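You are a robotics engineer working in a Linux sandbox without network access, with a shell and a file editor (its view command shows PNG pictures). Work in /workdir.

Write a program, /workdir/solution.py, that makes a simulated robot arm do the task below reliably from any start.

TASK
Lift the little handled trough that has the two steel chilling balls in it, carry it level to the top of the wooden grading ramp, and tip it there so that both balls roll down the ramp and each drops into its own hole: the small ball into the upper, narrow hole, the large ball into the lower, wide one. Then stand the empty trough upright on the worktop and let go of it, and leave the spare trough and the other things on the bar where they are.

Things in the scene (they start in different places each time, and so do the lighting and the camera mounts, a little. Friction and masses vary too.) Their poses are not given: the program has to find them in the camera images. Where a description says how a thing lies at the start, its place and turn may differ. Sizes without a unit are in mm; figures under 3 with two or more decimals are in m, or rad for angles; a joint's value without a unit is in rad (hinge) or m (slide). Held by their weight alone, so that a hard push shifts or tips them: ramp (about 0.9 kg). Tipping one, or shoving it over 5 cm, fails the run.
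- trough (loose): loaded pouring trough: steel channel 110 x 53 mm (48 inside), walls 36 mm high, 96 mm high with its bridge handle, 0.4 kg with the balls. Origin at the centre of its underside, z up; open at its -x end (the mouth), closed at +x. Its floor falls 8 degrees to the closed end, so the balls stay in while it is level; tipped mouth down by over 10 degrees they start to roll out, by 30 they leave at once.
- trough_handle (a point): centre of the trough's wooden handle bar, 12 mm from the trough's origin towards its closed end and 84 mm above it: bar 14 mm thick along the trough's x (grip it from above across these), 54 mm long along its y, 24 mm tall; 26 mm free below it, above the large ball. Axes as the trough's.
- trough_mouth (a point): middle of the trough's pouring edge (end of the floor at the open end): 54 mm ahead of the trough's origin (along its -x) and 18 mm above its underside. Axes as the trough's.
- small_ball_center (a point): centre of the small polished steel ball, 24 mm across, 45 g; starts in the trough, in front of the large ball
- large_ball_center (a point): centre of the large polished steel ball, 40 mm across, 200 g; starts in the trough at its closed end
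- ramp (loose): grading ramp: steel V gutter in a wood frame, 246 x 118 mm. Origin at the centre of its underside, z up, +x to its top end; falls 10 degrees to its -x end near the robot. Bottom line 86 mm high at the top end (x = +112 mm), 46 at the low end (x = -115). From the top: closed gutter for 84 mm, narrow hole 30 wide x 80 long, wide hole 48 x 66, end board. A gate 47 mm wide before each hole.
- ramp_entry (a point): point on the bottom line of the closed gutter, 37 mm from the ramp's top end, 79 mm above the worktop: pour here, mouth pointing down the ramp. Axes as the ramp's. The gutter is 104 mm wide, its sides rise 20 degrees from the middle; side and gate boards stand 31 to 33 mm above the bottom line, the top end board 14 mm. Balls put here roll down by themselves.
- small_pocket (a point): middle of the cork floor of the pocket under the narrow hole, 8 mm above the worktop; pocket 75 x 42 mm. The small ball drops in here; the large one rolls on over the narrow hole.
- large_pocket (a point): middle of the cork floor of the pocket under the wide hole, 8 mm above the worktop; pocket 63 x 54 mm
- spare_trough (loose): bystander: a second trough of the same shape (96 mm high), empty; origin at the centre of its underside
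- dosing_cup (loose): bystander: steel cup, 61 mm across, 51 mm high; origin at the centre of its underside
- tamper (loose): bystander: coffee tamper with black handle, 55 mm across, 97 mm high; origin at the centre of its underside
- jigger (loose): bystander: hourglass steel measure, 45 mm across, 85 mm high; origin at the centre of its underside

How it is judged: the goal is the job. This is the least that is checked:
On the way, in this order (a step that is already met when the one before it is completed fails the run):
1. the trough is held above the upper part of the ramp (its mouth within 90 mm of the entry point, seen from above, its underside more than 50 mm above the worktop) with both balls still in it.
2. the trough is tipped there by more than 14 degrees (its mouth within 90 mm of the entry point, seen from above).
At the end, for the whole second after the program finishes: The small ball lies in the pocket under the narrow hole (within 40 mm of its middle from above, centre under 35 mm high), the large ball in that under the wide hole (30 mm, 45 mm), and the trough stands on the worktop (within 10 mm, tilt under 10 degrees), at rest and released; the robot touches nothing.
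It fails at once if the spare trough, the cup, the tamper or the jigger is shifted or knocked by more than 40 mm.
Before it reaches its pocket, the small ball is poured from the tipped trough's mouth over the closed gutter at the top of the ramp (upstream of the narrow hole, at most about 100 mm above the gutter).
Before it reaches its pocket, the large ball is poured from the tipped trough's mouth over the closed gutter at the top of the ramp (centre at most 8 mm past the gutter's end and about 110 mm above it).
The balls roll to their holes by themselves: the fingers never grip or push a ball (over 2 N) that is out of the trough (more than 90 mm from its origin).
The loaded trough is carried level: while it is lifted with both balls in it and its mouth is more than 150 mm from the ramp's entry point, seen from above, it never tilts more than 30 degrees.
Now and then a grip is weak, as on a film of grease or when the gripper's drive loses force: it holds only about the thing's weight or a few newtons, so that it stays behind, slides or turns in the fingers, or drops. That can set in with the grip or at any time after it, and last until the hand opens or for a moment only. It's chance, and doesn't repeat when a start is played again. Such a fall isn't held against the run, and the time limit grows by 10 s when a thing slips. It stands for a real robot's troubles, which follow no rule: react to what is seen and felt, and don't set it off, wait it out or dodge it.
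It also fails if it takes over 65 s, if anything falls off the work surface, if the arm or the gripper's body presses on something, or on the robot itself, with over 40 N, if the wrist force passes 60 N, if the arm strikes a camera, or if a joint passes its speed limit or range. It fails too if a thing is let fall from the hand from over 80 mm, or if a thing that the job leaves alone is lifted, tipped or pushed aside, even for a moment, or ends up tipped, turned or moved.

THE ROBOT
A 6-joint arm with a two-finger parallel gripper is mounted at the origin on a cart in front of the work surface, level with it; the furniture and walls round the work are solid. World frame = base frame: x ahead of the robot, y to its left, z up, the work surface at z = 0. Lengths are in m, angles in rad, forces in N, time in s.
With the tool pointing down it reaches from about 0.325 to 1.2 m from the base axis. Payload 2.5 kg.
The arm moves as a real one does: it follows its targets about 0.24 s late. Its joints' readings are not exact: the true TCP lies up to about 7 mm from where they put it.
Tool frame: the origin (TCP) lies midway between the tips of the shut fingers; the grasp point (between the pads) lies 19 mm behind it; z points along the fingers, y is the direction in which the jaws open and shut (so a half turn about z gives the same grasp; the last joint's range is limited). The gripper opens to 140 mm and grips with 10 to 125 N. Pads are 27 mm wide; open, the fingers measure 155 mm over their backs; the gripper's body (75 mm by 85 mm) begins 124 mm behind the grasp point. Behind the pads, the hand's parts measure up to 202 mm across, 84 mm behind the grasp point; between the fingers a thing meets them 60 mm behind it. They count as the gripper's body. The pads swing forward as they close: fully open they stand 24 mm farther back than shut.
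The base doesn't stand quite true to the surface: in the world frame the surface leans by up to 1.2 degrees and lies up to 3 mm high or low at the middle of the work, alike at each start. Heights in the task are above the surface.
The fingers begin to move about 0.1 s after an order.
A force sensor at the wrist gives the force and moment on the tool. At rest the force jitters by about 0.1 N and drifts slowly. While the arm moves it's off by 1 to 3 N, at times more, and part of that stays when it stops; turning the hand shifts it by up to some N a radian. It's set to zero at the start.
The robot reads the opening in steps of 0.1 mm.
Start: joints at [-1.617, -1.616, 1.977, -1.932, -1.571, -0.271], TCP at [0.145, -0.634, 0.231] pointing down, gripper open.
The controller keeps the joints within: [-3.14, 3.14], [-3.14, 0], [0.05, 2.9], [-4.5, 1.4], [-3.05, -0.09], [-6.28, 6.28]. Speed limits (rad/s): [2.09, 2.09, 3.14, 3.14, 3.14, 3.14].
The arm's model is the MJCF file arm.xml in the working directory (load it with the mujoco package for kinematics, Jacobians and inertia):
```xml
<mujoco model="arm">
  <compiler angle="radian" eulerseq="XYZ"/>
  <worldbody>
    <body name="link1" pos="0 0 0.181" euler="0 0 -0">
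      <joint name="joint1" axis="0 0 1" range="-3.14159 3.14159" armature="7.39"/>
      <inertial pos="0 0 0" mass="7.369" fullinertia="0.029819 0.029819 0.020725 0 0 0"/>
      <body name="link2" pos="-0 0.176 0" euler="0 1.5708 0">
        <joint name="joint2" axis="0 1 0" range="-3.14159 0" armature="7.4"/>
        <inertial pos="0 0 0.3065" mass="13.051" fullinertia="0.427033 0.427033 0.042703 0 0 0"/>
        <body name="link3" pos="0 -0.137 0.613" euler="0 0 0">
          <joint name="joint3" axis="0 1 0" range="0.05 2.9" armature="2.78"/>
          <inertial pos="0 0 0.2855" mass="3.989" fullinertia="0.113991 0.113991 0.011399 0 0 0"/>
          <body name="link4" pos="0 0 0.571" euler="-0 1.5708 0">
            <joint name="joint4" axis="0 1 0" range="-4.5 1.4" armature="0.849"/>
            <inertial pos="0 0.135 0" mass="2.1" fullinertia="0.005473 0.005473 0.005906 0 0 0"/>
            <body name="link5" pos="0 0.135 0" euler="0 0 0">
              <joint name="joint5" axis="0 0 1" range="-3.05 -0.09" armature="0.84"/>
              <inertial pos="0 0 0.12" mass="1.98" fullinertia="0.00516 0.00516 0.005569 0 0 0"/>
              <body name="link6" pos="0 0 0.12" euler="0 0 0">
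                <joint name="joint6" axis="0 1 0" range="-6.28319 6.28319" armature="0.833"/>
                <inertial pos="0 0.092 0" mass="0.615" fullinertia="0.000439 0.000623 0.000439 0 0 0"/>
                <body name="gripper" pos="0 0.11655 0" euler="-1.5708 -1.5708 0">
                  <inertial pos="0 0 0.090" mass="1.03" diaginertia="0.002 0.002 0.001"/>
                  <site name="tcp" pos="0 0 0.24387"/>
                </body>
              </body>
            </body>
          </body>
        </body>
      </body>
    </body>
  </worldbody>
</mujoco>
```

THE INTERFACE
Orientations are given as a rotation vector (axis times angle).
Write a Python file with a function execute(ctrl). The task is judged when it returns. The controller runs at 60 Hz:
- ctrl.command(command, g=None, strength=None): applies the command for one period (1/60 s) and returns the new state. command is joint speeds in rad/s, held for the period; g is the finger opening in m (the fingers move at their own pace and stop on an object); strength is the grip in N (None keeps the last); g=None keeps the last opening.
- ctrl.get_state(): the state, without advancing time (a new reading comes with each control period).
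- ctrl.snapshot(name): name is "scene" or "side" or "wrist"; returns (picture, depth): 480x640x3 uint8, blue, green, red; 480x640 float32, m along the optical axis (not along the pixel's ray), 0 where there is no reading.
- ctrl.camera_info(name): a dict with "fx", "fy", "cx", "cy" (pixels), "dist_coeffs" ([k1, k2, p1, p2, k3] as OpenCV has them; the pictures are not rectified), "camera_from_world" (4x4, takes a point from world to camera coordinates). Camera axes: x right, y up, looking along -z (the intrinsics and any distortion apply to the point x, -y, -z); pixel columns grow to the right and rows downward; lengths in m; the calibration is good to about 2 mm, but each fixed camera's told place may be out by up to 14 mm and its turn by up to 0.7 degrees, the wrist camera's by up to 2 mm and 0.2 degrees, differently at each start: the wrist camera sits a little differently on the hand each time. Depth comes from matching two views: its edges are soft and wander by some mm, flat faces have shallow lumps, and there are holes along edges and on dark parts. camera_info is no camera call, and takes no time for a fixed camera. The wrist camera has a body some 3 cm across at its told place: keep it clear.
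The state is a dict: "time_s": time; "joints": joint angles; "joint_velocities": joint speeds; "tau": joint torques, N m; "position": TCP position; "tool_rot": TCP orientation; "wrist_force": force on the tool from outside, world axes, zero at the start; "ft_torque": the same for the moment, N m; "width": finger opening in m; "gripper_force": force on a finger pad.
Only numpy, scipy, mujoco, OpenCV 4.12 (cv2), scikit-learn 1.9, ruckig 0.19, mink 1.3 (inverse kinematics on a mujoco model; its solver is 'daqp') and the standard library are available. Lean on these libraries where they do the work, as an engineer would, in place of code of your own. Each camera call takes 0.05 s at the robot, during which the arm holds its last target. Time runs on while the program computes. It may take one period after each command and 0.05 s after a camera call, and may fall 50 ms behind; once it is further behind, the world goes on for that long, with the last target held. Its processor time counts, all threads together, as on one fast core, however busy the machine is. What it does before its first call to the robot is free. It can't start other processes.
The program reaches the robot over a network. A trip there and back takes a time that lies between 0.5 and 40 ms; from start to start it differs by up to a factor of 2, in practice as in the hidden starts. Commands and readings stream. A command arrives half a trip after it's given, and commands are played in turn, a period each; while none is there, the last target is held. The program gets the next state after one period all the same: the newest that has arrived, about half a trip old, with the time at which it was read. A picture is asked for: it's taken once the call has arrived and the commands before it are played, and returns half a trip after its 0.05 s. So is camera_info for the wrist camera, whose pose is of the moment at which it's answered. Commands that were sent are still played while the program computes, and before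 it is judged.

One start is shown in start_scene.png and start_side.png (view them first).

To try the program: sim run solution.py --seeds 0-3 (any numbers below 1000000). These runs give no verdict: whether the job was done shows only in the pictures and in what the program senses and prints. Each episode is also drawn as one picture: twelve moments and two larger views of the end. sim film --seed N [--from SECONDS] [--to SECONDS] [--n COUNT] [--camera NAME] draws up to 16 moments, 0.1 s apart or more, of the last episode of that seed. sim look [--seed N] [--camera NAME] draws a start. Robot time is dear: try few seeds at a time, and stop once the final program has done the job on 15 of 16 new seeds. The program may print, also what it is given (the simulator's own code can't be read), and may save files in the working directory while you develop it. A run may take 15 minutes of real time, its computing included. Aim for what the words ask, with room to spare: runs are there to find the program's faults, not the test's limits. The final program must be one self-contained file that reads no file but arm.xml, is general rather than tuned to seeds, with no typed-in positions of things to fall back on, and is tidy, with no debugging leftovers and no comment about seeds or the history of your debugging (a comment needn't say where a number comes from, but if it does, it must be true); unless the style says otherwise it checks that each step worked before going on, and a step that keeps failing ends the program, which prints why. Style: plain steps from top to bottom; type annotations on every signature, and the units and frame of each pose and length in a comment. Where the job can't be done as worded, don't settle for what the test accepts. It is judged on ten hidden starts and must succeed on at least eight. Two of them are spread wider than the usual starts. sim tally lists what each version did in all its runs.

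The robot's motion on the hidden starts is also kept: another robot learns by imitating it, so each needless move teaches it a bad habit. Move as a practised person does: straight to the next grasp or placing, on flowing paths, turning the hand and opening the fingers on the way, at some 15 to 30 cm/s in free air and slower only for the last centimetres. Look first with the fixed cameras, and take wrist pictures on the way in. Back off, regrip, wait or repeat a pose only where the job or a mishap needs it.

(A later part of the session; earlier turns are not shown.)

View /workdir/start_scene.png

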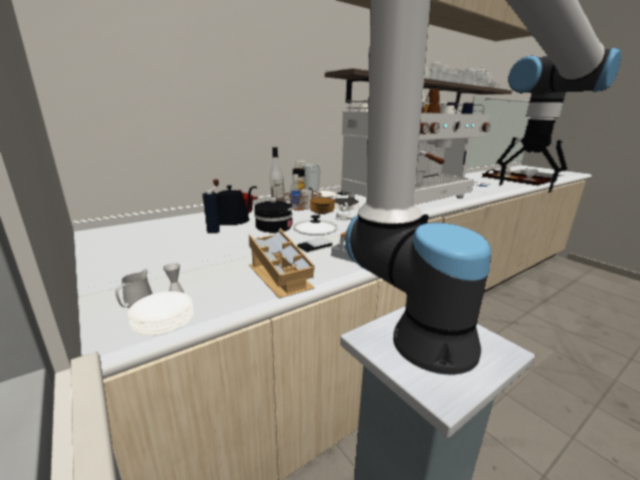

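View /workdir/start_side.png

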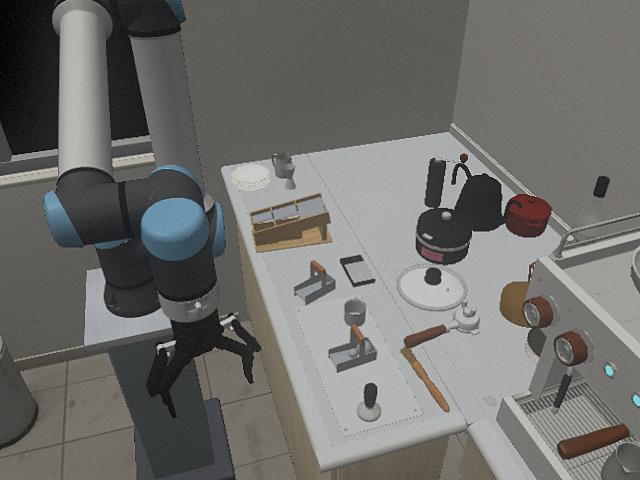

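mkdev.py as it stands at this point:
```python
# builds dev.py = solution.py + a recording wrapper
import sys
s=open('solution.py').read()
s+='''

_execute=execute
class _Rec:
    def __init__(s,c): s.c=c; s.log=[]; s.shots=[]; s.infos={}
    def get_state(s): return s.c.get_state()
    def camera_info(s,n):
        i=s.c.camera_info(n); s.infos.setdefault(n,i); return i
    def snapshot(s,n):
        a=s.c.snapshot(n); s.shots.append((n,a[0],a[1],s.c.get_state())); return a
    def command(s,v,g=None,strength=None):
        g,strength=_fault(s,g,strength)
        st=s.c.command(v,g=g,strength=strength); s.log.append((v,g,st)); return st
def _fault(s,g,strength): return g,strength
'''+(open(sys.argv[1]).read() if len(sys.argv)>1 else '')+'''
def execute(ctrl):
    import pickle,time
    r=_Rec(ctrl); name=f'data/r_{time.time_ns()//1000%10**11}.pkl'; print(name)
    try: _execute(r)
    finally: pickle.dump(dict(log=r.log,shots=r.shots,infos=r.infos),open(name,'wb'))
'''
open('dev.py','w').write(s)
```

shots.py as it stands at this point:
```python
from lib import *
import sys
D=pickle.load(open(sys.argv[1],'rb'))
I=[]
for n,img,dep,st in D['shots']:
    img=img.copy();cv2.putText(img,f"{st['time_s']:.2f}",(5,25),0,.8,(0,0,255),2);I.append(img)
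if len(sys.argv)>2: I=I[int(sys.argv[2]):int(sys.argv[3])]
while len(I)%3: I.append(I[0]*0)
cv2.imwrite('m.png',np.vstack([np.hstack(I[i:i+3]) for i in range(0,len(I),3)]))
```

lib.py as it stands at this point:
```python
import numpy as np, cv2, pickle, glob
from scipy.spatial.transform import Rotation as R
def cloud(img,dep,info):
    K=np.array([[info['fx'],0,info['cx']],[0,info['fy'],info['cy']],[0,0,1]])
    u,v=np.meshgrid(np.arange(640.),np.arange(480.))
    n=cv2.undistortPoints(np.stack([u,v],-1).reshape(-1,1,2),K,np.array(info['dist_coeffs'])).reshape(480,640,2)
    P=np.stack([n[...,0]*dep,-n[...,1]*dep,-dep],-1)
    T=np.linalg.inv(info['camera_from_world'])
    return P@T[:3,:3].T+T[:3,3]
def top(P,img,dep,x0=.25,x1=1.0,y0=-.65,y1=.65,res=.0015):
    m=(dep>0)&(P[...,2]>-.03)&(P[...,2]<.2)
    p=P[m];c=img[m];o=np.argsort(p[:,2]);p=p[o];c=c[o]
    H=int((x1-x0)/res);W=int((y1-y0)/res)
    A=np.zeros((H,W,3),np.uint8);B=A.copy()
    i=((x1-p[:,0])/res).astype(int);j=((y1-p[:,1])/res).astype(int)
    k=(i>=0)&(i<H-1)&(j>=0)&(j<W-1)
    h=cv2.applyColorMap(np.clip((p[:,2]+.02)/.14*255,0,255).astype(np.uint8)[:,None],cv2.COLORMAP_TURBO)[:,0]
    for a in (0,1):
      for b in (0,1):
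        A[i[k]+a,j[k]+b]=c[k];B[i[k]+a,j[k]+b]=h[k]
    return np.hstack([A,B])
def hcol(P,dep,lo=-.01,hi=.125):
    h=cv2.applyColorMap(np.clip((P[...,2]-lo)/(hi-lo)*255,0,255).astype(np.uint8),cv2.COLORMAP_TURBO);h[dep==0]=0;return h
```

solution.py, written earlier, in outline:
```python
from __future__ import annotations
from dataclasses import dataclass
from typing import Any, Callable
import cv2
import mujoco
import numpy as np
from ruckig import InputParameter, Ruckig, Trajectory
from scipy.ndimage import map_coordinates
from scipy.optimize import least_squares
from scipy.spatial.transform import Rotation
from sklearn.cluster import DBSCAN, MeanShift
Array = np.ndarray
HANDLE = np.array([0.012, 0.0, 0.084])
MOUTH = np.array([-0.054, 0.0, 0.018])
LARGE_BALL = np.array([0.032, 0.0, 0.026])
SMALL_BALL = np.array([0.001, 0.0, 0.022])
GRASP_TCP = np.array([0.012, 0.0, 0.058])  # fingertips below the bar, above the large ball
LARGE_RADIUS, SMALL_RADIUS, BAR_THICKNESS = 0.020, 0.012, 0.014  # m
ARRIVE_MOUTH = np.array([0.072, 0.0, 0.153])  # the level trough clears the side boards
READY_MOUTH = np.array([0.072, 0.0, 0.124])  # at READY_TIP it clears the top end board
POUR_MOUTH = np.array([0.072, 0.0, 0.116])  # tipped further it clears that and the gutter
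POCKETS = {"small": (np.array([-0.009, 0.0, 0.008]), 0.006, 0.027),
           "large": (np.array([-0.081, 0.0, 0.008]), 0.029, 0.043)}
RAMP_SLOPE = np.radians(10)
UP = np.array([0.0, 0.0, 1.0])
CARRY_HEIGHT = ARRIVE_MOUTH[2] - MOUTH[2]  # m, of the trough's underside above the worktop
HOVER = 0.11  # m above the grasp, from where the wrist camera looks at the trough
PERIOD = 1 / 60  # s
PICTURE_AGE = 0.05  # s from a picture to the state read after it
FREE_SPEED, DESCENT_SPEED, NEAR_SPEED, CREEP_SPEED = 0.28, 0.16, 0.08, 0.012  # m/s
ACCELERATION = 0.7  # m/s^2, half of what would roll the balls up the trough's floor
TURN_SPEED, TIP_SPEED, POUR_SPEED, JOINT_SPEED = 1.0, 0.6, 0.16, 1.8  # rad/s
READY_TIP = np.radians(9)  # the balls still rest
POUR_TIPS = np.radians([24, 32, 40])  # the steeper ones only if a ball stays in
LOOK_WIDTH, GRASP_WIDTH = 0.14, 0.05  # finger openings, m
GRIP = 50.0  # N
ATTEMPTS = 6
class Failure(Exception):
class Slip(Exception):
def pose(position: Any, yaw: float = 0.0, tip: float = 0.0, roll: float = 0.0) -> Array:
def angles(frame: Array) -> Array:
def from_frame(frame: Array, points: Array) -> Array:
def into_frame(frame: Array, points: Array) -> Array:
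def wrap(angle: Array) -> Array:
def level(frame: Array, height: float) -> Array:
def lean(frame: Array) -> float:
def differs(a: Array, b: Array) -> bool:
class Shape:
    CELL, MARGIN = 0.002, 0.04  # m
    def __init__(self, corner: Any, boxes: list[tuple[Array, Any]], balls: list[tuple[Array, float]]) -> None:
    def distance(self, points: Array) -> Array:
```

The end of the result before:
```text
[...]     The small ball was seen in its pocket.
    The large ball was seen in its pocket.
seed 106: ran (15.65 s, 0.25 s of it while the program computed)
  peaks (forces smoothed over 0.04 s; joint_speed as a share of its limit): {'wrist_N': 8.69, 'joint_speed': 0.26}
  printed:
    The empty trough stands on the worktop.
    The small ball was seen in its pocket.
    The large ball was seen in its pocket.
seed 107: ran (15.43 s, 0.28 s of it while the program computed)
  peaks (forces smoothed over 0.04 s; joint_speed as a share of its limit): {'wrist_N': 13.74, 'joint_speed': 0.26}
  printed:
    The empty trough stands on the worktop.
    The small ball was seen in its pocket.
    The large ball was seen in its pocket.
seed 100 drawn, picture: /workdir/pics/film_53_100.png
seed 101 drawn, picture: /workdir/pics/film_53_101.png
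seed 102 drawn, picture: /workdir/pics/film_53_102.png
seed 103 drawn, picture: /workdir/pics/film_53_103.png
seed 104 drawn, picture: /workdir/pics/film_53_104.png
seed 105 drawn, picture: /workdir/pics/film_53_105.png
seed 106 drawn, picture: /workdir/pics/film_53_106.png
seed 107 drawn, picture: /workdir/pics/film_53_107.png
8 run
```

```bash
cd /workdir; sim film --seed 100 --from 8.7 --to 11.2 --n 16 --camera wrist; python mkdev.py; sim run dev.py --seeds 103 | tee o.txt; python shots.py $(grep -o 'data/r_.*pkl' o.txt); ls -t pics | head -3
```

View /workdir/m.png

```text
picture: /workdir/pics/part_2_100.png
seed 103: ran (7.7 s, 0.38 s of it while the program computed)
  peaks (forces smoothed over 0.04 s; joint_speed as a share of its limit): {'wrist_N': 1.56, 'joint_speed': 0.22}
  printed:
    data/r_27526123505.pkl
    Stopped: no trough with the balls in it is seen.
seed 103 drawn, picture: /workdir/pics/film_54_103.png
1 run
film_54_103.png
part_2_100.png
film_53_107.png
```

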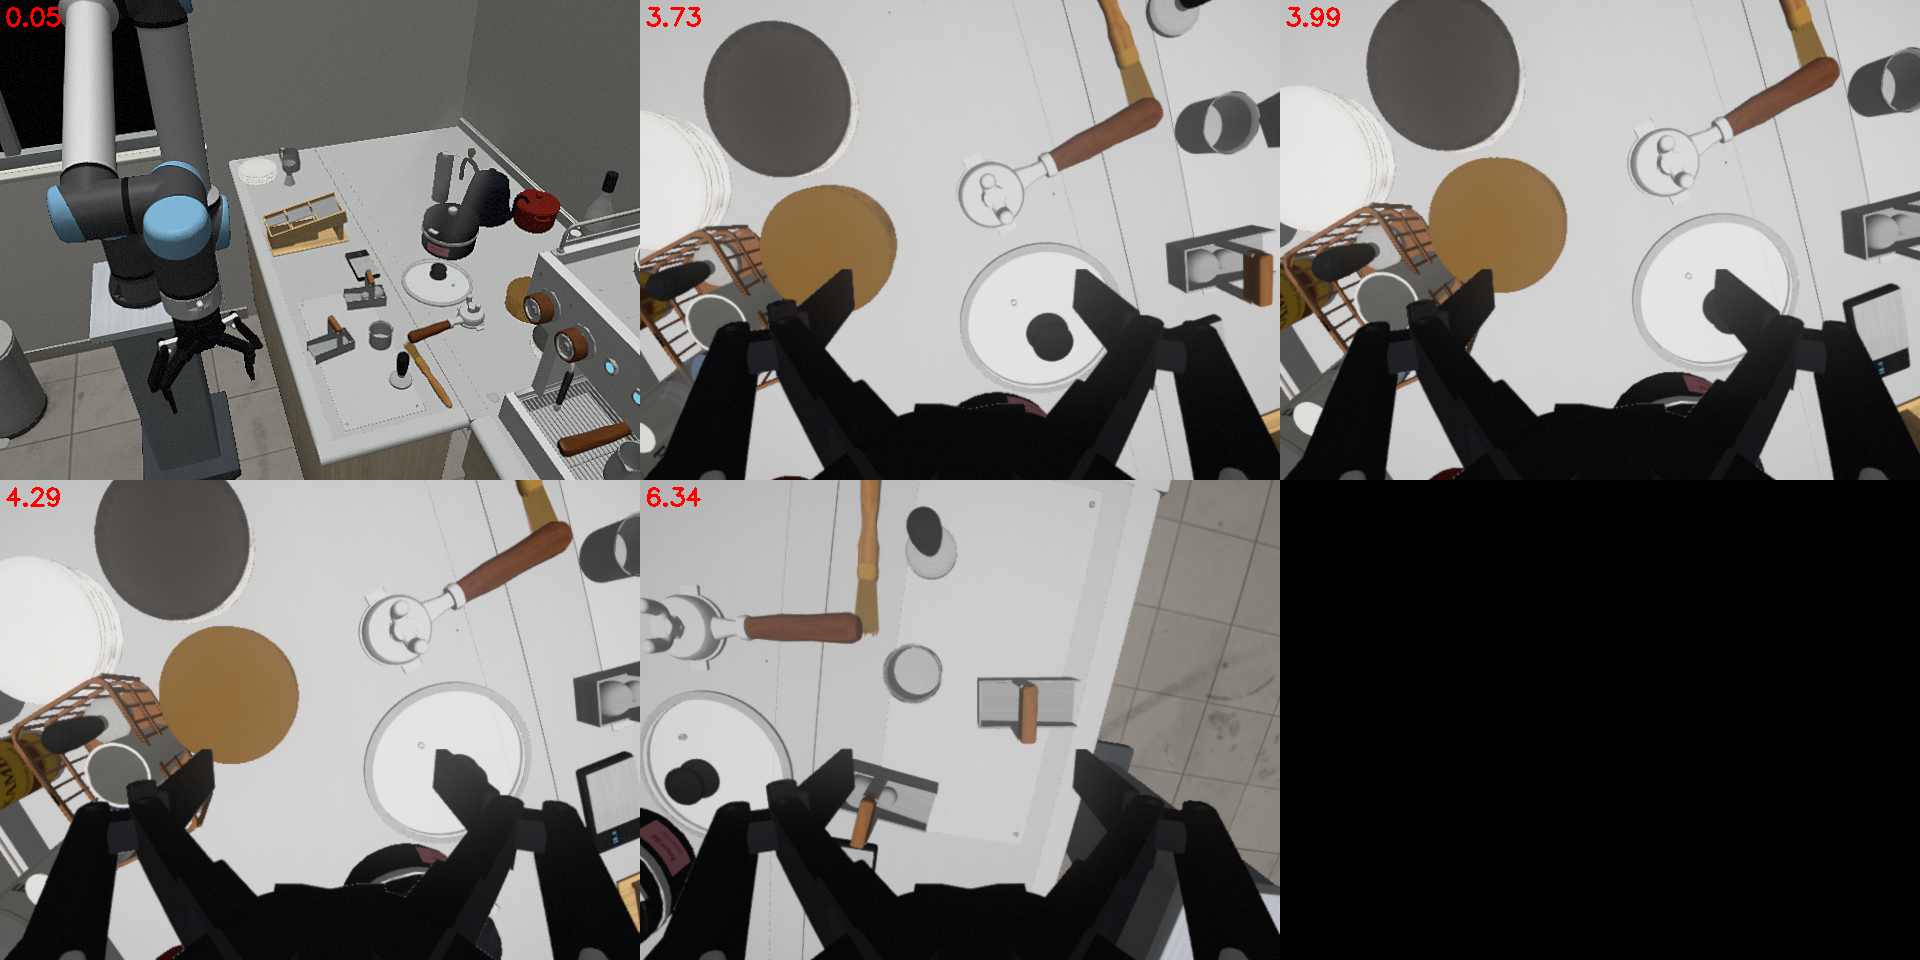

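```bash
cd /workdir; cat > a10.py <<'E'
from lib import *
import solution as S
from sklearn.cluster import MeanShift
def sides():
    for f in sorted(glob.glob('data/p[01]*')): yield pickle.load(open(f,'rb'))['side']
    for f in sorted(glob.glob('data/r_*'))[-1:]:
        D=pickle.load(open(f,'rb'));yield D['shots'][0][1],D['shots'][0][2],D['infos']['side']
if __name__=='__main__':
  for img,dep,info in sides():
    v=S.above_worktop(S.Camera(info,True).view(img,dep,np.linalg.inv(info['camera_from_world'])),.01)
    ra=S.rough_ramp(v);v=v.only(~S.RAMP.contains(ra,v.points,.02))
    bars=v.points[v.wood&(abs(v.points[:,2]-.09)<.025),:2];o=[]
    for c in MeanShift(bandwidth=.03,bin_seeding=True).fit(bars).cluster_centers_:
        k=np.linalg.norm(v.points[:,:2]-c,axis=1)<.07;p=v.points[k]
        t,sh=max((S.TROUGH.fit(p,S.pose([*c,.084],y)@S.pose(-S.HANDLE),.002) for y in np.arange(8)*np.pi/4),key=lambda f:f[1])
        l=S.into_frame(t,p);low=l[:,2]<.05
        o.append(f"({t[0,3]:.2f},{t[1,3]:.2f},{t[2,3]*1000:.0f}) sh{sh:.2f} n{len(p)} sup{S.TROUGH.support(t,p)} low{low.mean():.2f} lw{v.wood[k][low].mean():.2f}")
    print(' | '.join(o))
E
python a10.py
```

View /workdir/pics/part_2_100.png

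```text
(0.46,-0.27,4) sh0.79 n773 sup434 low0.92 lw0.00 | (0.61,-0.29,8) sh0.84 n753 sup471 low0.90 lw0.00 | (0.56,0.34,0) sh0.00 n32 sup4 low0.00 lwnan | (0.49,0.34,0) sh0.00 n24 sup3 low0.00 lwnan | (0.60,0.38,0) sh0.00 n23 sup0 low0.00 lwnan
(0.45,-0.37,4) sh0.78 n971 sup563 low0.90 lw0.00 | (0.50,-0.22,5) sh0.70 n799 sup401 low0.91 lw0.01 | (0.53,0.30,0) sh0.00 n21 sup2 low0.19 lw1.00 | (0.57,0.31,0) sh0.00 n20 sup0 low0.20 lw1.00 | (0.61,0.36,0) sh0.00 n56 sup8 low0.07 lw1.00
(0.52,-0.24,4) sh0.69 n853 sup424 low0.82 lw0.00 | (0.45,-0.12,2) sh0.77 n586 sup314 low0.88 lw0.00 | (0.61,0.15,0) sh0.00 n19 sup1 low0.11 lw0.50 | (0.49,0.18,0) sh0.00 n17 sup0 low0.06 lw1.00 | (0.53,0.18,0) sh0.00 n11 sup0 low0.00 lwnan
(0.42,-0.40,-1) sh0.76 n1047 sup550 low0.82 lw0.01 | (0.42,-0.12,6) sh0.78 n581 sup315 low0.90 lw0.00 | (0.58,0.24,0) sh0.00 n25 sup5 low0.00 lwnan | (0.50,0.24,0) sh0.00 n29 sup1 low0.03 lw1.00 | (0.53,0.24,0) sh0.00 n41 sup3 low0.02 lw1.00 | (-0.43,0.65,51) sh0.27 n1208 sup172 low0.73 lw0.01 | (-0.40,0.65,57) sh0.30 n1192 sup216 low0.76 lw0.01 | (0.80,-0.39,14) sh0.60 n660 sup258 low0.97 lw0.01 | (0.61,0.43,4) sh0.66 n104 sup48 low0.53 lw0.00 | (0.06,0.66,57) sh0.36 n549 sup121 low0.74 lw0.01 | (-0.03,0.66,22) sh0.25 n781 sup116 low0.33 lw0.01
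(0.46,-0.49,-0) sh0.78 n1104 sup631 low0.85 lw0.01 | (0.57,-0.28,2) sh0.80 n791 sup455 low0.84 lw0.00 | (0.66,0.16,0) sh0.00 n5 sup2 low0.00 lwnan | (0.56,0.18,0) sh0.00 n29 sup0 low0.41 lw1.00 | (0.92,-0.12,26) sh0.44 n615 sup178 low0.31 lw0.00
(0.50,-0.32,-1) sh0.79 n806 sup434 low0.80 lw0.00 | (0.43,-0.22,3) sh0.75 n761 sup395 low0.85 lw0.00 | (0.57,0.42,0) sh0.00 n37 sup4 low0.00 lwnan | (0.46,0.40,0) sh0.00 n17 sup2 low0.12 lw0.50
(0.50,-0.21,5) sh0.68 n713 sup350 low0.83 lw0.00 | (0.48,-0.30,-1) sh0.68 n825 sup388 low0.87 lw0.00 | (0.49,0.27,0) sh0.00 n15 sup2 low0.00 lwnan | (0.59,0.28,0) sh0.00 n6 sup0 low0.00 lwnan
(0.42,-0.35,7) sh0.80 n905 sup546 low0.90 lw0.00 | (0.49,-0.03,4) sh0.76 n591 sup316 low0.88 lw0.01 | (0.55,0.27,0) sh0.00 n29 sup7 low0.10 lw1.00 | (0.60,0.28,0) sh0.00 n27 sup2 low0.11 lw1.00 | (0.47,0.24,0) sh0.00 n6 sup1 low0.00 lwnan
(0.47,-0.24,1) sh0.77 n848 sup440 low0.82 lw0.00 | (0.61,-0.28,4) sh0.81 n706 sup417 low0.86 lw0.00 | (0.59,0.24,0) sh0.00 n22 sup3 low0.00 lwnan | (0.49,0.25,0) sh0.00 n21 sup3 low0.00 lwnan | (0.53,0.24,0) sh0.00 n26 sup0 low0.00 lwnan
(0.49,-0.35,-1) sh0.72 n1000 sup541 low0.88 lw0.01 | (0.48,-0.13,4) sh0.70 n685 sup347 low0.88 lw0.00 | (0.49,0.25,0) sh0.00 n42 sup1 low0.02 lw1.00 | (0.55,0.23,0) sh0.00 n38 sup2 low0.00 lwnan
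(0.54,-0.26,5) sh0.73 n775 sup383 low0.88 lw0.01 | (0.49,-0.14,3) sh0.75 n667 sup362 low0.95 lw0.00 | (0.61,0.43,0) sh0.00 n11 sup1 low0.00 lwnan | (0.50,0.43,0) sh0.00 n19 sup1 low0.26 lw0.20 | (0.61,0.47,0) sh0.00 n11 sup1 low0.00 lwnan | (0.49,-0.14,4) sh0.77 n501 sup271 low0.93 lw0.00 | (0.86,-0.04,18) sh0.24 n75 sup14 low0.24 lw0.00
(0.47,-0.32,0) sh0.81 n684 sup433 low0.77 lw0.00 | (0.48,-0.10,6) sh0.74 n605 sup323 low0.95 lw0.00 | (0.56,0.27,0) sh0.00 n9 sup3 low0.00 lwnan | (0.63,0.25,0) sh0.00 n12 sup1 low0.50 lw0.00 | (0.50,0.28,0) sh0.00 n16 sup0 low0.25 lw1.00
(0.52,-0.31,3) sh0.73 n967 sup497 low0.86 lw0.00 | (0.55,-0.22,1) sh0.69 n513 sup251 low0.84 lw0.00 | (0.56,0.28,0) sh0.00 n31 sup8 low0.23 lw0.86 | (0.47,0.25,0) sh0.00 n11 sup0 low0.09 lw1.00 | (0.92,-0.10,48) sh0.25 n275 sup38 low0.00 lwnan | (0.41,0.22,0) sh0.00 n11 sup0 low0.00 lwnan
(0.53,-0.43,2) sh0.72 n1143 sup576 low0.86 lw0.00 | (0.47,-0.13,3) sh0.75 n673 sup355 low0.84 lw0.00 | (0.62,0.29,0) sh0.00 n7 sup2 low0.29 lw0.00
(0.60,-0.26,2) sh0.73 n813 sup454 low0.81 lw0.01 | (0.44,-0.28,1) sh0.71 n874 sup467 low0.81 lw0.01 | (0.63,0.25,0) sh0.00 n8 sup2 low0.38 lw0.00 | (0.49,0.28,0) sh0.00 n21 sup1 low0.00 lwnan | (0.56,0.26,0) sh0.00 n8 sup1 low0.00 lwnan | (0.59,0.26,0) sh0.00 n8 sup0 low0.00 lwnan
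(0.41,-0.16,4) sh0.72 n714 sup375 low0.84 lw0.00 | (0.49,-0.30,0) sh0.71 n846 sup423 low0.89 lw0.01 | (0.60,0.25,0) sh0.00 n25 sup2 low0.20 lw0.20 | (0.52,0.24,0) sh0.00 n17 sup1 low0.00 lwnan | (0.92,-0.10,21) sh0.30 n451 sup84 low0.20 lw0.00 | (0.62,0.41,-0) sh0.68 n124 sup50 low0.65 lw0.06 | (0.59,-0.45,4) sh0.73 n616 sup304 low0.85 lw0.42
(0.49,-0.32,2) sh0.73 n956 sup490 low0.87 lw0.00 | (0.45,-0.10,4) sh0.76 n639 sup328 low0.89 lw0.01 | (0.57,0.34,0) sh0.00 n23 sup4 low0.00 lwnan
(0.48,-0.36,5) sh0.79 n916 sup542 low0.82 lw0.00 | (0.51,-0.19,3) sh0.76 n654 sup358 low0.88 lw0.00 | (0.50,0.19,0) sh0.00 n10 sup1 low0.00 lwnan | (0.28,-0.37,0) sh0.00 n1 sup1 low0.00 lwnan
(0.58,-0.27,3) sh0.77 n732 sup436 low0.84 lw0.00 | (0.45,-0.22,2) sh0.74 n790 sup398 low0.84 lw0.00 | (0.63,0.32,0) sh0.00 n12 sup3 low0.00 lwnan | (0.56,0.33,0) sh0.00 n8 sup1 low0.00 lwnan | (0.51,0.33,0) sh0.00 n10 sup0 low0.00 lwnan | (-0.33,0.65,79) sh0.32 n1334 sup289 low0.84 lw0.00 | (-0.42,0.65,76) sh0.38 n1057 sup280 low0.82 lw0.00
(0.44,-0.36,0) sh0.82 n856 sup494 low0.83 lw0.01 | (0.57,-0.22,4) sh0.70 n858 sup397 low0.85 lw0.00 | (0.96,-0.36,14) sh0.88 n83 sup61 low0.93 lw0.82 | (0.43,0.19,0) sh0.00 n6 sup0 low0.33 lw1.00 | (0.56,0.20,0) sh0.00 n4 sup0 low0.00 lwnan | (0.89,-0.11,34) sh0.33 n1329 sup285 low0.48 lw0.12
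/workdir/a10.py:17: RuntimeWarning: Mean of empty slice.
  o.append(f"({t[0,3]:.2f},{t[1,3]:.2f},{t[2,3]*1000:.0f}) sh{sh:.2f} n{len(p)} sup{S.TROUGH.support(t,p)} low{low.mean():.2f} lw{v.wood[k][low].mean():.2f}")
numpy/_core/_methods.py:144: RuntimeWarning: invalid value encountered in scalar divide
  ret = ret.dtype.type(ret / rcount)
/workdir/a10.py:17: RuntimeWarning: Mean of empty slice.
  o.append(f"({t[0,3]:.2f},{t[1,3]:.2f},{t[2,3]*1000:.0f}) sh{sh:.2f} n{len(p)} sup{S.TROUGH.support(t,p)} low{low.mean():.2f} lw{v.wood[k][low].mean():.2f}")
numpy/_core/_methods.py:144: RuntimeWarning: invalid value encountered in scalar divide
  ret = ret.dtype.type(ret / rcount)
/workdir/a10.py:17: RuntimeWarning: Mean of empty slice.
  o.append(f"({t[0,3]:.2f},{t[1,3]:.2f},{t[2,3]*1000:.0f}) sh{sh:.2f} n{len(p)} sup{S.TROUGH.support(t,p)} low{low.mean():.2f} lw{v.wood[k][low].mean():.2f}")
numpy/_core/_methods.py:144: RuntimeWarning: invalid value encountered in scalar divide
  ret = ret.dtype.type(ret / rcount)
/workdir/a10.py:17: RuntimeWarning: Mean of empty slice.
  o.append(f"({t[0,3]:.2f},{t[1,3]:.2f},{t[2,3]*1000:.0f}) sh{sh:.2f} n{len(p)} sup{S.TROUGH.support(t,p)} low{low.mean():.2f} lw{v.wood[k][low].mean():.2f}")
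numpy/_core/_methods.py:144: RuntimeWarning: invalid value encountered in scalar divide
  ret = ret.dtype.type(ret / rcount)
/workdir/a10.py:17: RuntimeWarning: Mean of empty slice.
  o.append(f"({t[0,3]:.2f},{t[1,3]:.2f},{t[2,3]*1000:.0f}) sh{sh:.2f} n{len(p)} sup{S.TROUGH.support(t,p)} low{low.mean():.2f} lw{v.wood[k][low].mean():.2f}")
numpy/_core/_methods.py:144: RuntimeWarning: invalid value encountered in scalar divide
  ret = ret.dtype.type(ret / rcount)
/workdir/a10.py:17: RuntimeWarning: Mean of empty slice.
  o.append(f"({t[0,3]:.2f},{t[1,3]:.2f},{t[2,3]*1000:.0f}) sh{sh:.2f} n{len(p)} sup{S.TROUGH.support(t,p)} low{low.mean():.2f} lw{v.wood[k][low].mean():.2f}")
numpy/_core/_methods.py:144: RuntimeWarning: invalid value encountered in scalar divide
  ret = ret.dtype.type(ret / rcount)
/workdir/a10.py:17: RuntimeWarning: Mean of empty slice.
  o.append(f"({t[0,3]:.2f},{t[1,3]:.2f},{t[2,3]*1000:.0f}) sh{sh:.2f} n{len(p)} sup{S.TROUGH.support(t,p)} low{low.mean():.2f} lw{v.wood[k][low].mean():.2f}")
numpy/_core/_methods.py:144: RuntimeWarning: invalid value encountered in scalar divide
  ret = ret.dtype.type(ret / rcount)
/workdir/a10.py:17: RuntimeWarning: Mean of empty slice.
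  o.append(f"({t[0,3]:.2f},{t[1,3]:.2f},{t[2,3]*1000:.0f}) sh{sh:.2f} n{len(p)} sup{S.TROUGH.support(t,p)} low{low.mean():.2f} lw{v.wood[k][low].mean():.2f}")
numpy/_core/_methods.py:144: RuntimeWarning: invalid value encountered in scalar divide
  ret = ret.dtype.type(ret / rcount)
/workdir/a10.py:17: RuntimeWarning: Mean of empty slice.
  o.append(f"({t[0,3]:.2f},{t[1,3]:.2f},{t[2,3]*1000:.0f}) sh{sh:.2f} n{len(p)} sup{S.TROUGH.support(t,p)} low{low.mean():.2f} lw{v.wood[k][low].mean():.2f}")
numpy/_core/_methods.py:144: RuntimeWarning: invalid value encountered in scalar divide
  ret = ret.dtype.type(ret / rcount)
/workdir/a10.py:17: RuntimeWarning: Mean of empty slice.
  o.append(f"({t[0,3]:.2f},{t[1,3]:.2f},{t[2,3]*1000:.0f}) sh{sh:.2f} n{len(p)} sup{S.TROUGH.support(t,p)} low{low.mean():.2f} lw{v.wood[k][low].mean():.2f}")
numpy/_core/_methods.py:144: RuntimeWarning: invalid value encountered in scalar divide
  ret = ret.dtype.type(ret / rcount)
/workdir/a10.py:17: RuntimeWarning: Mean of empty slice.
  o.append(f"({t[0,3]:.2f},{t[1,3]:.2f},{t[2,3]*1000:.0f}) sh{sh:.2f} n{len(p)} sup{S.TROUGH.support(t,p)} low{low.mean():.2f} lw{v.wood[k][low].mean():.2f}")
numpy/_core/_methods.py:144: RuntimeWarning: invalid value encountered in scalar divide
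  ret = ret.dtype.type(ret / rcount)
/workdir/a10.py:17: RuntimeWarning: Mean of empty slice.
  o.append(f"({t[0,3]:.2f},{t[1,3]:.2f},{t[2,3]*1000:.0f}) sh{sh:.2f} n{len(p)} sup{S.TROUGH.support(t,p)} low{low.mean():.2f} lw{v.wood[k][low].mean():.2f}")
numpy/_core/_methods.py:144: RuntimeWarning: invalid value encountered in scalar divide
  ret = ret.dtype.type(ret / rcount)
/workdir/a10.py:17: RuntimeWarning: Mean of empty slice.
  o.append(f"({t[0,3]:.2f},{t[1,3]:.2f},{t[2,3]*1000:.0f}) sh{sh:.2f} n{len(p)} sup{S.TROUGH.support(t,p)} low{low.mean():.2f} lw{v.wood[k][low].mean():.2f}")
numpy/_core/_methods.py:144: RuntimeWarning: invalid value encountered in scalar divide
  ret = ret.dtype.type(ret / rcount)
/workdir/a10.py:17: RuntimeWarning: Mean of empty slice.
  o.append(f"({t[0,3]:.2f},{t[1,3]:.2f},{t[2,3]*1000:.0f}) sh{sh:.2f} n{len(p)} sup{S.TROUGH.support(t,p)} low{low.mean():.2f} lw{v.wood[k][low].mean():.2f}")
numpy/_core/_methods.py:144: RuntimeWarning: invalid value encountered in scalar divide
  ret = ret.dtype.type(ret / rcount)
/workdir/a10.py:17: RuntimeWarning: Mean of empty slice.
  o.append(f"({t[0,3]:.2f},{t[1,3]:.2f},{t[2,3]*1000:.0f}) sh{sh:.2f} n{len(p)} sup{S.TROUGH.support(t,p)} low{low.mean():.2f} lw{v.wood[k][low].mean():.2f}")
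numpy/_core/_methods.py:144: RuntimeWarning: invalid value encountered in scalar divide
  ret = ret.dtype.type(ret / rcount)
/workdir/a10.py:17: RuntimeWarning: Mean of empty slice.
  o.append(f"({t[0,3]:.2f},{t[1,3]:.2f},{t[2,3]*1000:.0f}) sh{sh:.2f} n{len(p)} sup{S.TROUGH.support(t,p)} low{low.mean():.2f} lw{v.wood[k][low].mean():.2f}")
numpy/_core/_methods.py:144: RuntimeWarning: invalid value encountered in scalar divide
  ret = ret.dtype.type(ret / rcount)
/workdir/a10.py:17: RuntimeWarning: Mean of empty slice.
  o.append(f"({t[0,3]:.2f},{t[1,3]:.2f},{t[2,3]*1000:.0f}) sh{sh:.2f} n{len(p)} sup{S.TROUGH.support(t,p)} low{low.mean():.2f} lw{v.wood[k][low].mean():.2f}")
numpy/_core/_methods.py:144: RuntimeWarning: invalid value encountered in scalar divide
  ret = ret.dtype.type(ret / rcount)
/workdir/a10.py:17: RuntimeWarning: Mean of empty slice.
  o.append(f"({t[0,3]:.2f},{t[1,3]:.2f},{t[2,3]*1000:.0f}) sh{sh:.2f} n{len(p)} sup{S.TROUGH.support(t,p)} low{low.mean():.2f} lw{v.wood[k][low].mean():.2f}")
numpy/_core/_methods.py:144: RuntimeWarning: invalid value encountered in scalar divide
  ret = ret.dtype.type(ret / rcount)
```

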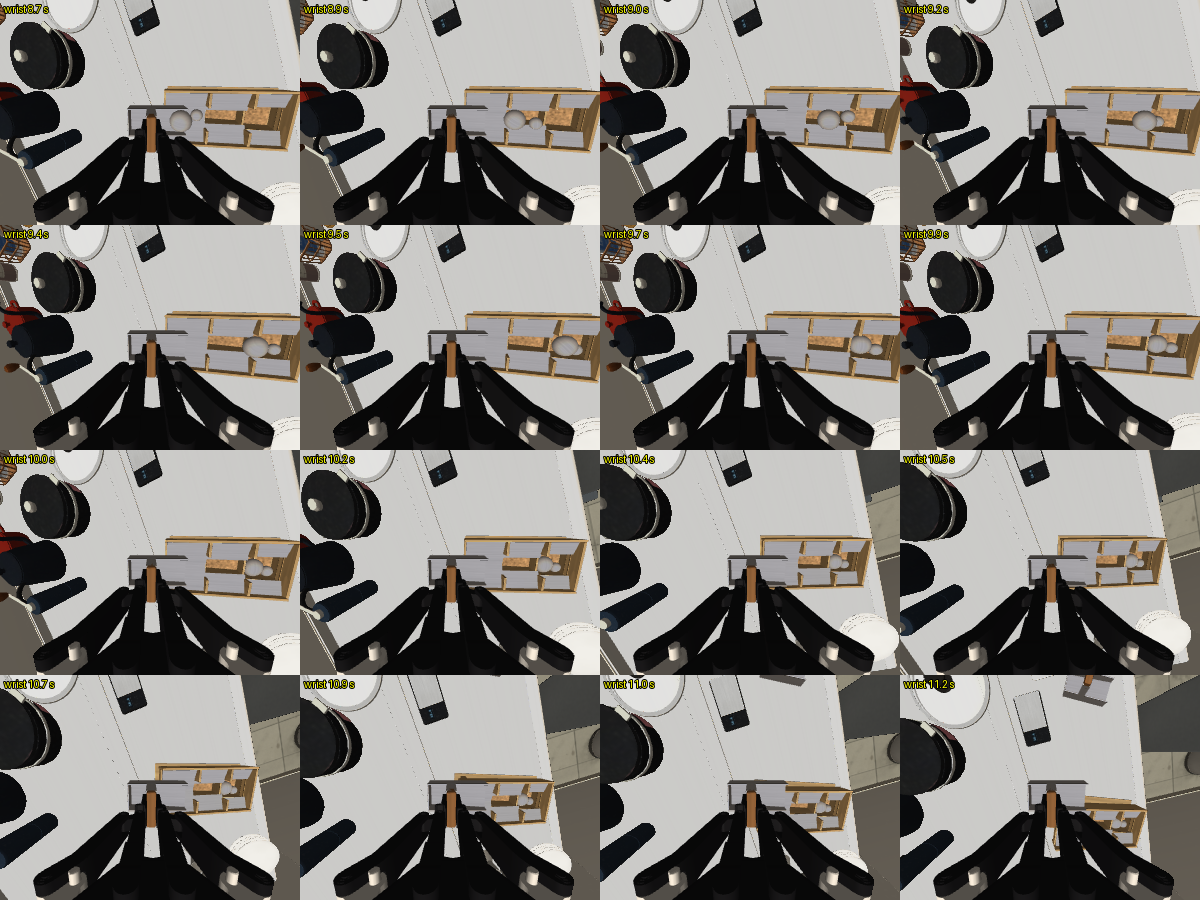

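```bash
cd /workdir; sim film --seed 100 --from 8.2 --to 9.3 --n 12 --camera wrist; python - <<'E'
import cv2,numpy as np
I=cv2.imread('pics/part_3_100.png');print(I.shape)
T=[cv2.resize(I[r*225+70:r*225+165,c*300+120:c*300+300],None,fx=3.4,fy=3.4,interpolation=cv2.INTER_CUBIC) for r in range(3) for c in range(4)]
cv2.imwrite('m.png',np.vstack([np.hstack(T[i:i+3]) for i in range(0,12,3)]))
E
cat > a11.py <<'E'
from lib import *
import solution as S
from scipy.optimize import least_squares
exec(open('a8.py').read().split('P=S.dbg')[0])
for f in sorted(glob.glob('data/r_*'))[2:]:
    D=pickle.load(open(f,'rb'));c=C(D);r=S.Robot(c);r.choose_grasp(np.eye(4));r.feel=lambda:0
    ks=[k for k,s in enumerate(D['shots']) if -R.from_rotvec(s[3]['tool_rot']).as_matrix()[2,2]<np.cos(.33)]
    if not ks: continue
    o=[]
    for k in (2,ks[0]-2,ks[0]-1):
        c.k=k;r.held=S.pose(-S.MOUTH);v,t=S.check_hold(r);l=S.into_frame(t,v.points);l=l[(abs(l[:,1])<.021)&(l[:,2]>.02)&(l[:,2]<.05)&(abs(l[:,0])<.049)]
        for sel,c0,rad in((l[:,0]>.018,S.LARGE_BALL,.02),(l[:,0]<.008,S.SMALL_BALL,.012)):
            p=l[sel]
            o.append(f"{least_squares(lambda x:np.linalg.norm(p-[*x,c0[2]],axis=1)-rad,c0[:2],loss='cauchy',f_scale=.001).x[1]*1000:5.0f}({len(p):3d})" if len(p)>4 else '   hidden ')
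        o.append('|')
    print(f[-9:],*o)
E
python a11.py
```

View /workdir/m.png

```text
picture: /workdir/pics/part_3_100.png
(675, 1200, 3)
99213.pkl     0(223)    -1( 18) |     0(226)     0( 23) |     0(229)    -0( 16) |
04655.pkl     1(221)    -0( 22) |     0(226)    -0( 22) |     0(227)    -0( 17) |
22208.pkl     0(257)    -1( 26) |     0(250)    -0( 35) |     0(243)    -1( 29) |
11868.pkl     0(237)    -1( 40) |     0(232)    -1( 34) |     0(234)    -1( 31) |
28082.pkl     0(213)     0( 13) |     0(222)    -1( 19) |     0(208)    -1( 22) |
32032.pkl     0(228)    -1( 13) |     0(225)    -0( 17) |    -0(243)     0( 22) |
13002.pkl     0(227)     0( 19) |     0(228)     0( 23) |    -0(227)     0( 25) |
02899.pkl     0(213)     0( 23) |     0(225)    -0( 19) |    -1(240)    -2( 31) |
64188.pkl     0(210)    -1( 19) |     0(244)    -3( 32) |     0(227)    -1( 26) |
17544.pkl     1(221)     0( 18) |     1(217)    -0( 20) |     0(225)    -1( 14) |
13503.pkl     0(217)    -1( 32) |    -0(236)    -2( 25) |    -0(222)    -1( 23) |
89364.pkl     0(239)     0( 20) |    -0(247)    -3( 31) |    -0(257)    -3( 23) |
01104.pkl     0(232)    -1( 34) |    -1(238)    hidden  |    -1(232)    hidden  |
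05995.pkl     1(248)     0( 34) |    -1(280)    -4( 30) |    -1(270)    -4( 36) |
00304.pkl     0(214)    -1( 21) |    -1(256)    -4( 37) |    -1(255)    -4( 36) |
59004.pkl     1(245)    -1( 30) |    -1(279)    -4( 41) |    -1(281)    -4( 46) |
78921.pkl     0(244)     0( 22) |    -1(274)    -5( 34) |    -1(271)    -3( 40) |
87826.pkl     0(223)     0( 16) |    -0(257)    -2( 23) |    -0(263)    -2( 24) |
07654.pkl     0(225)     1( 20) |    -1(252)    -4( 37) |    -1(242)    -3( 32) |
56081.pkl     0(235)     0( 21) |    -0(277)    -2( 26) |    -0(261)    -2( 26) |
00339.pkl     0(220)    -1( 30) |    -1(257)    -5( 47) |    -1(251)    -4( 45) |
96410.pkl     0(239)     1( 22) |    -0(255)    -2( 26) |    -0(266)    -2( 29) |
05398.pkl     0(238)     1( 23) |    -0(241)     0( 24) |    -0(241)    -0( 26) |
71680.pkl     0(213)     0( 21) |    -1(246)    -3( 30) |    -1(250)    -3( 27) |
```

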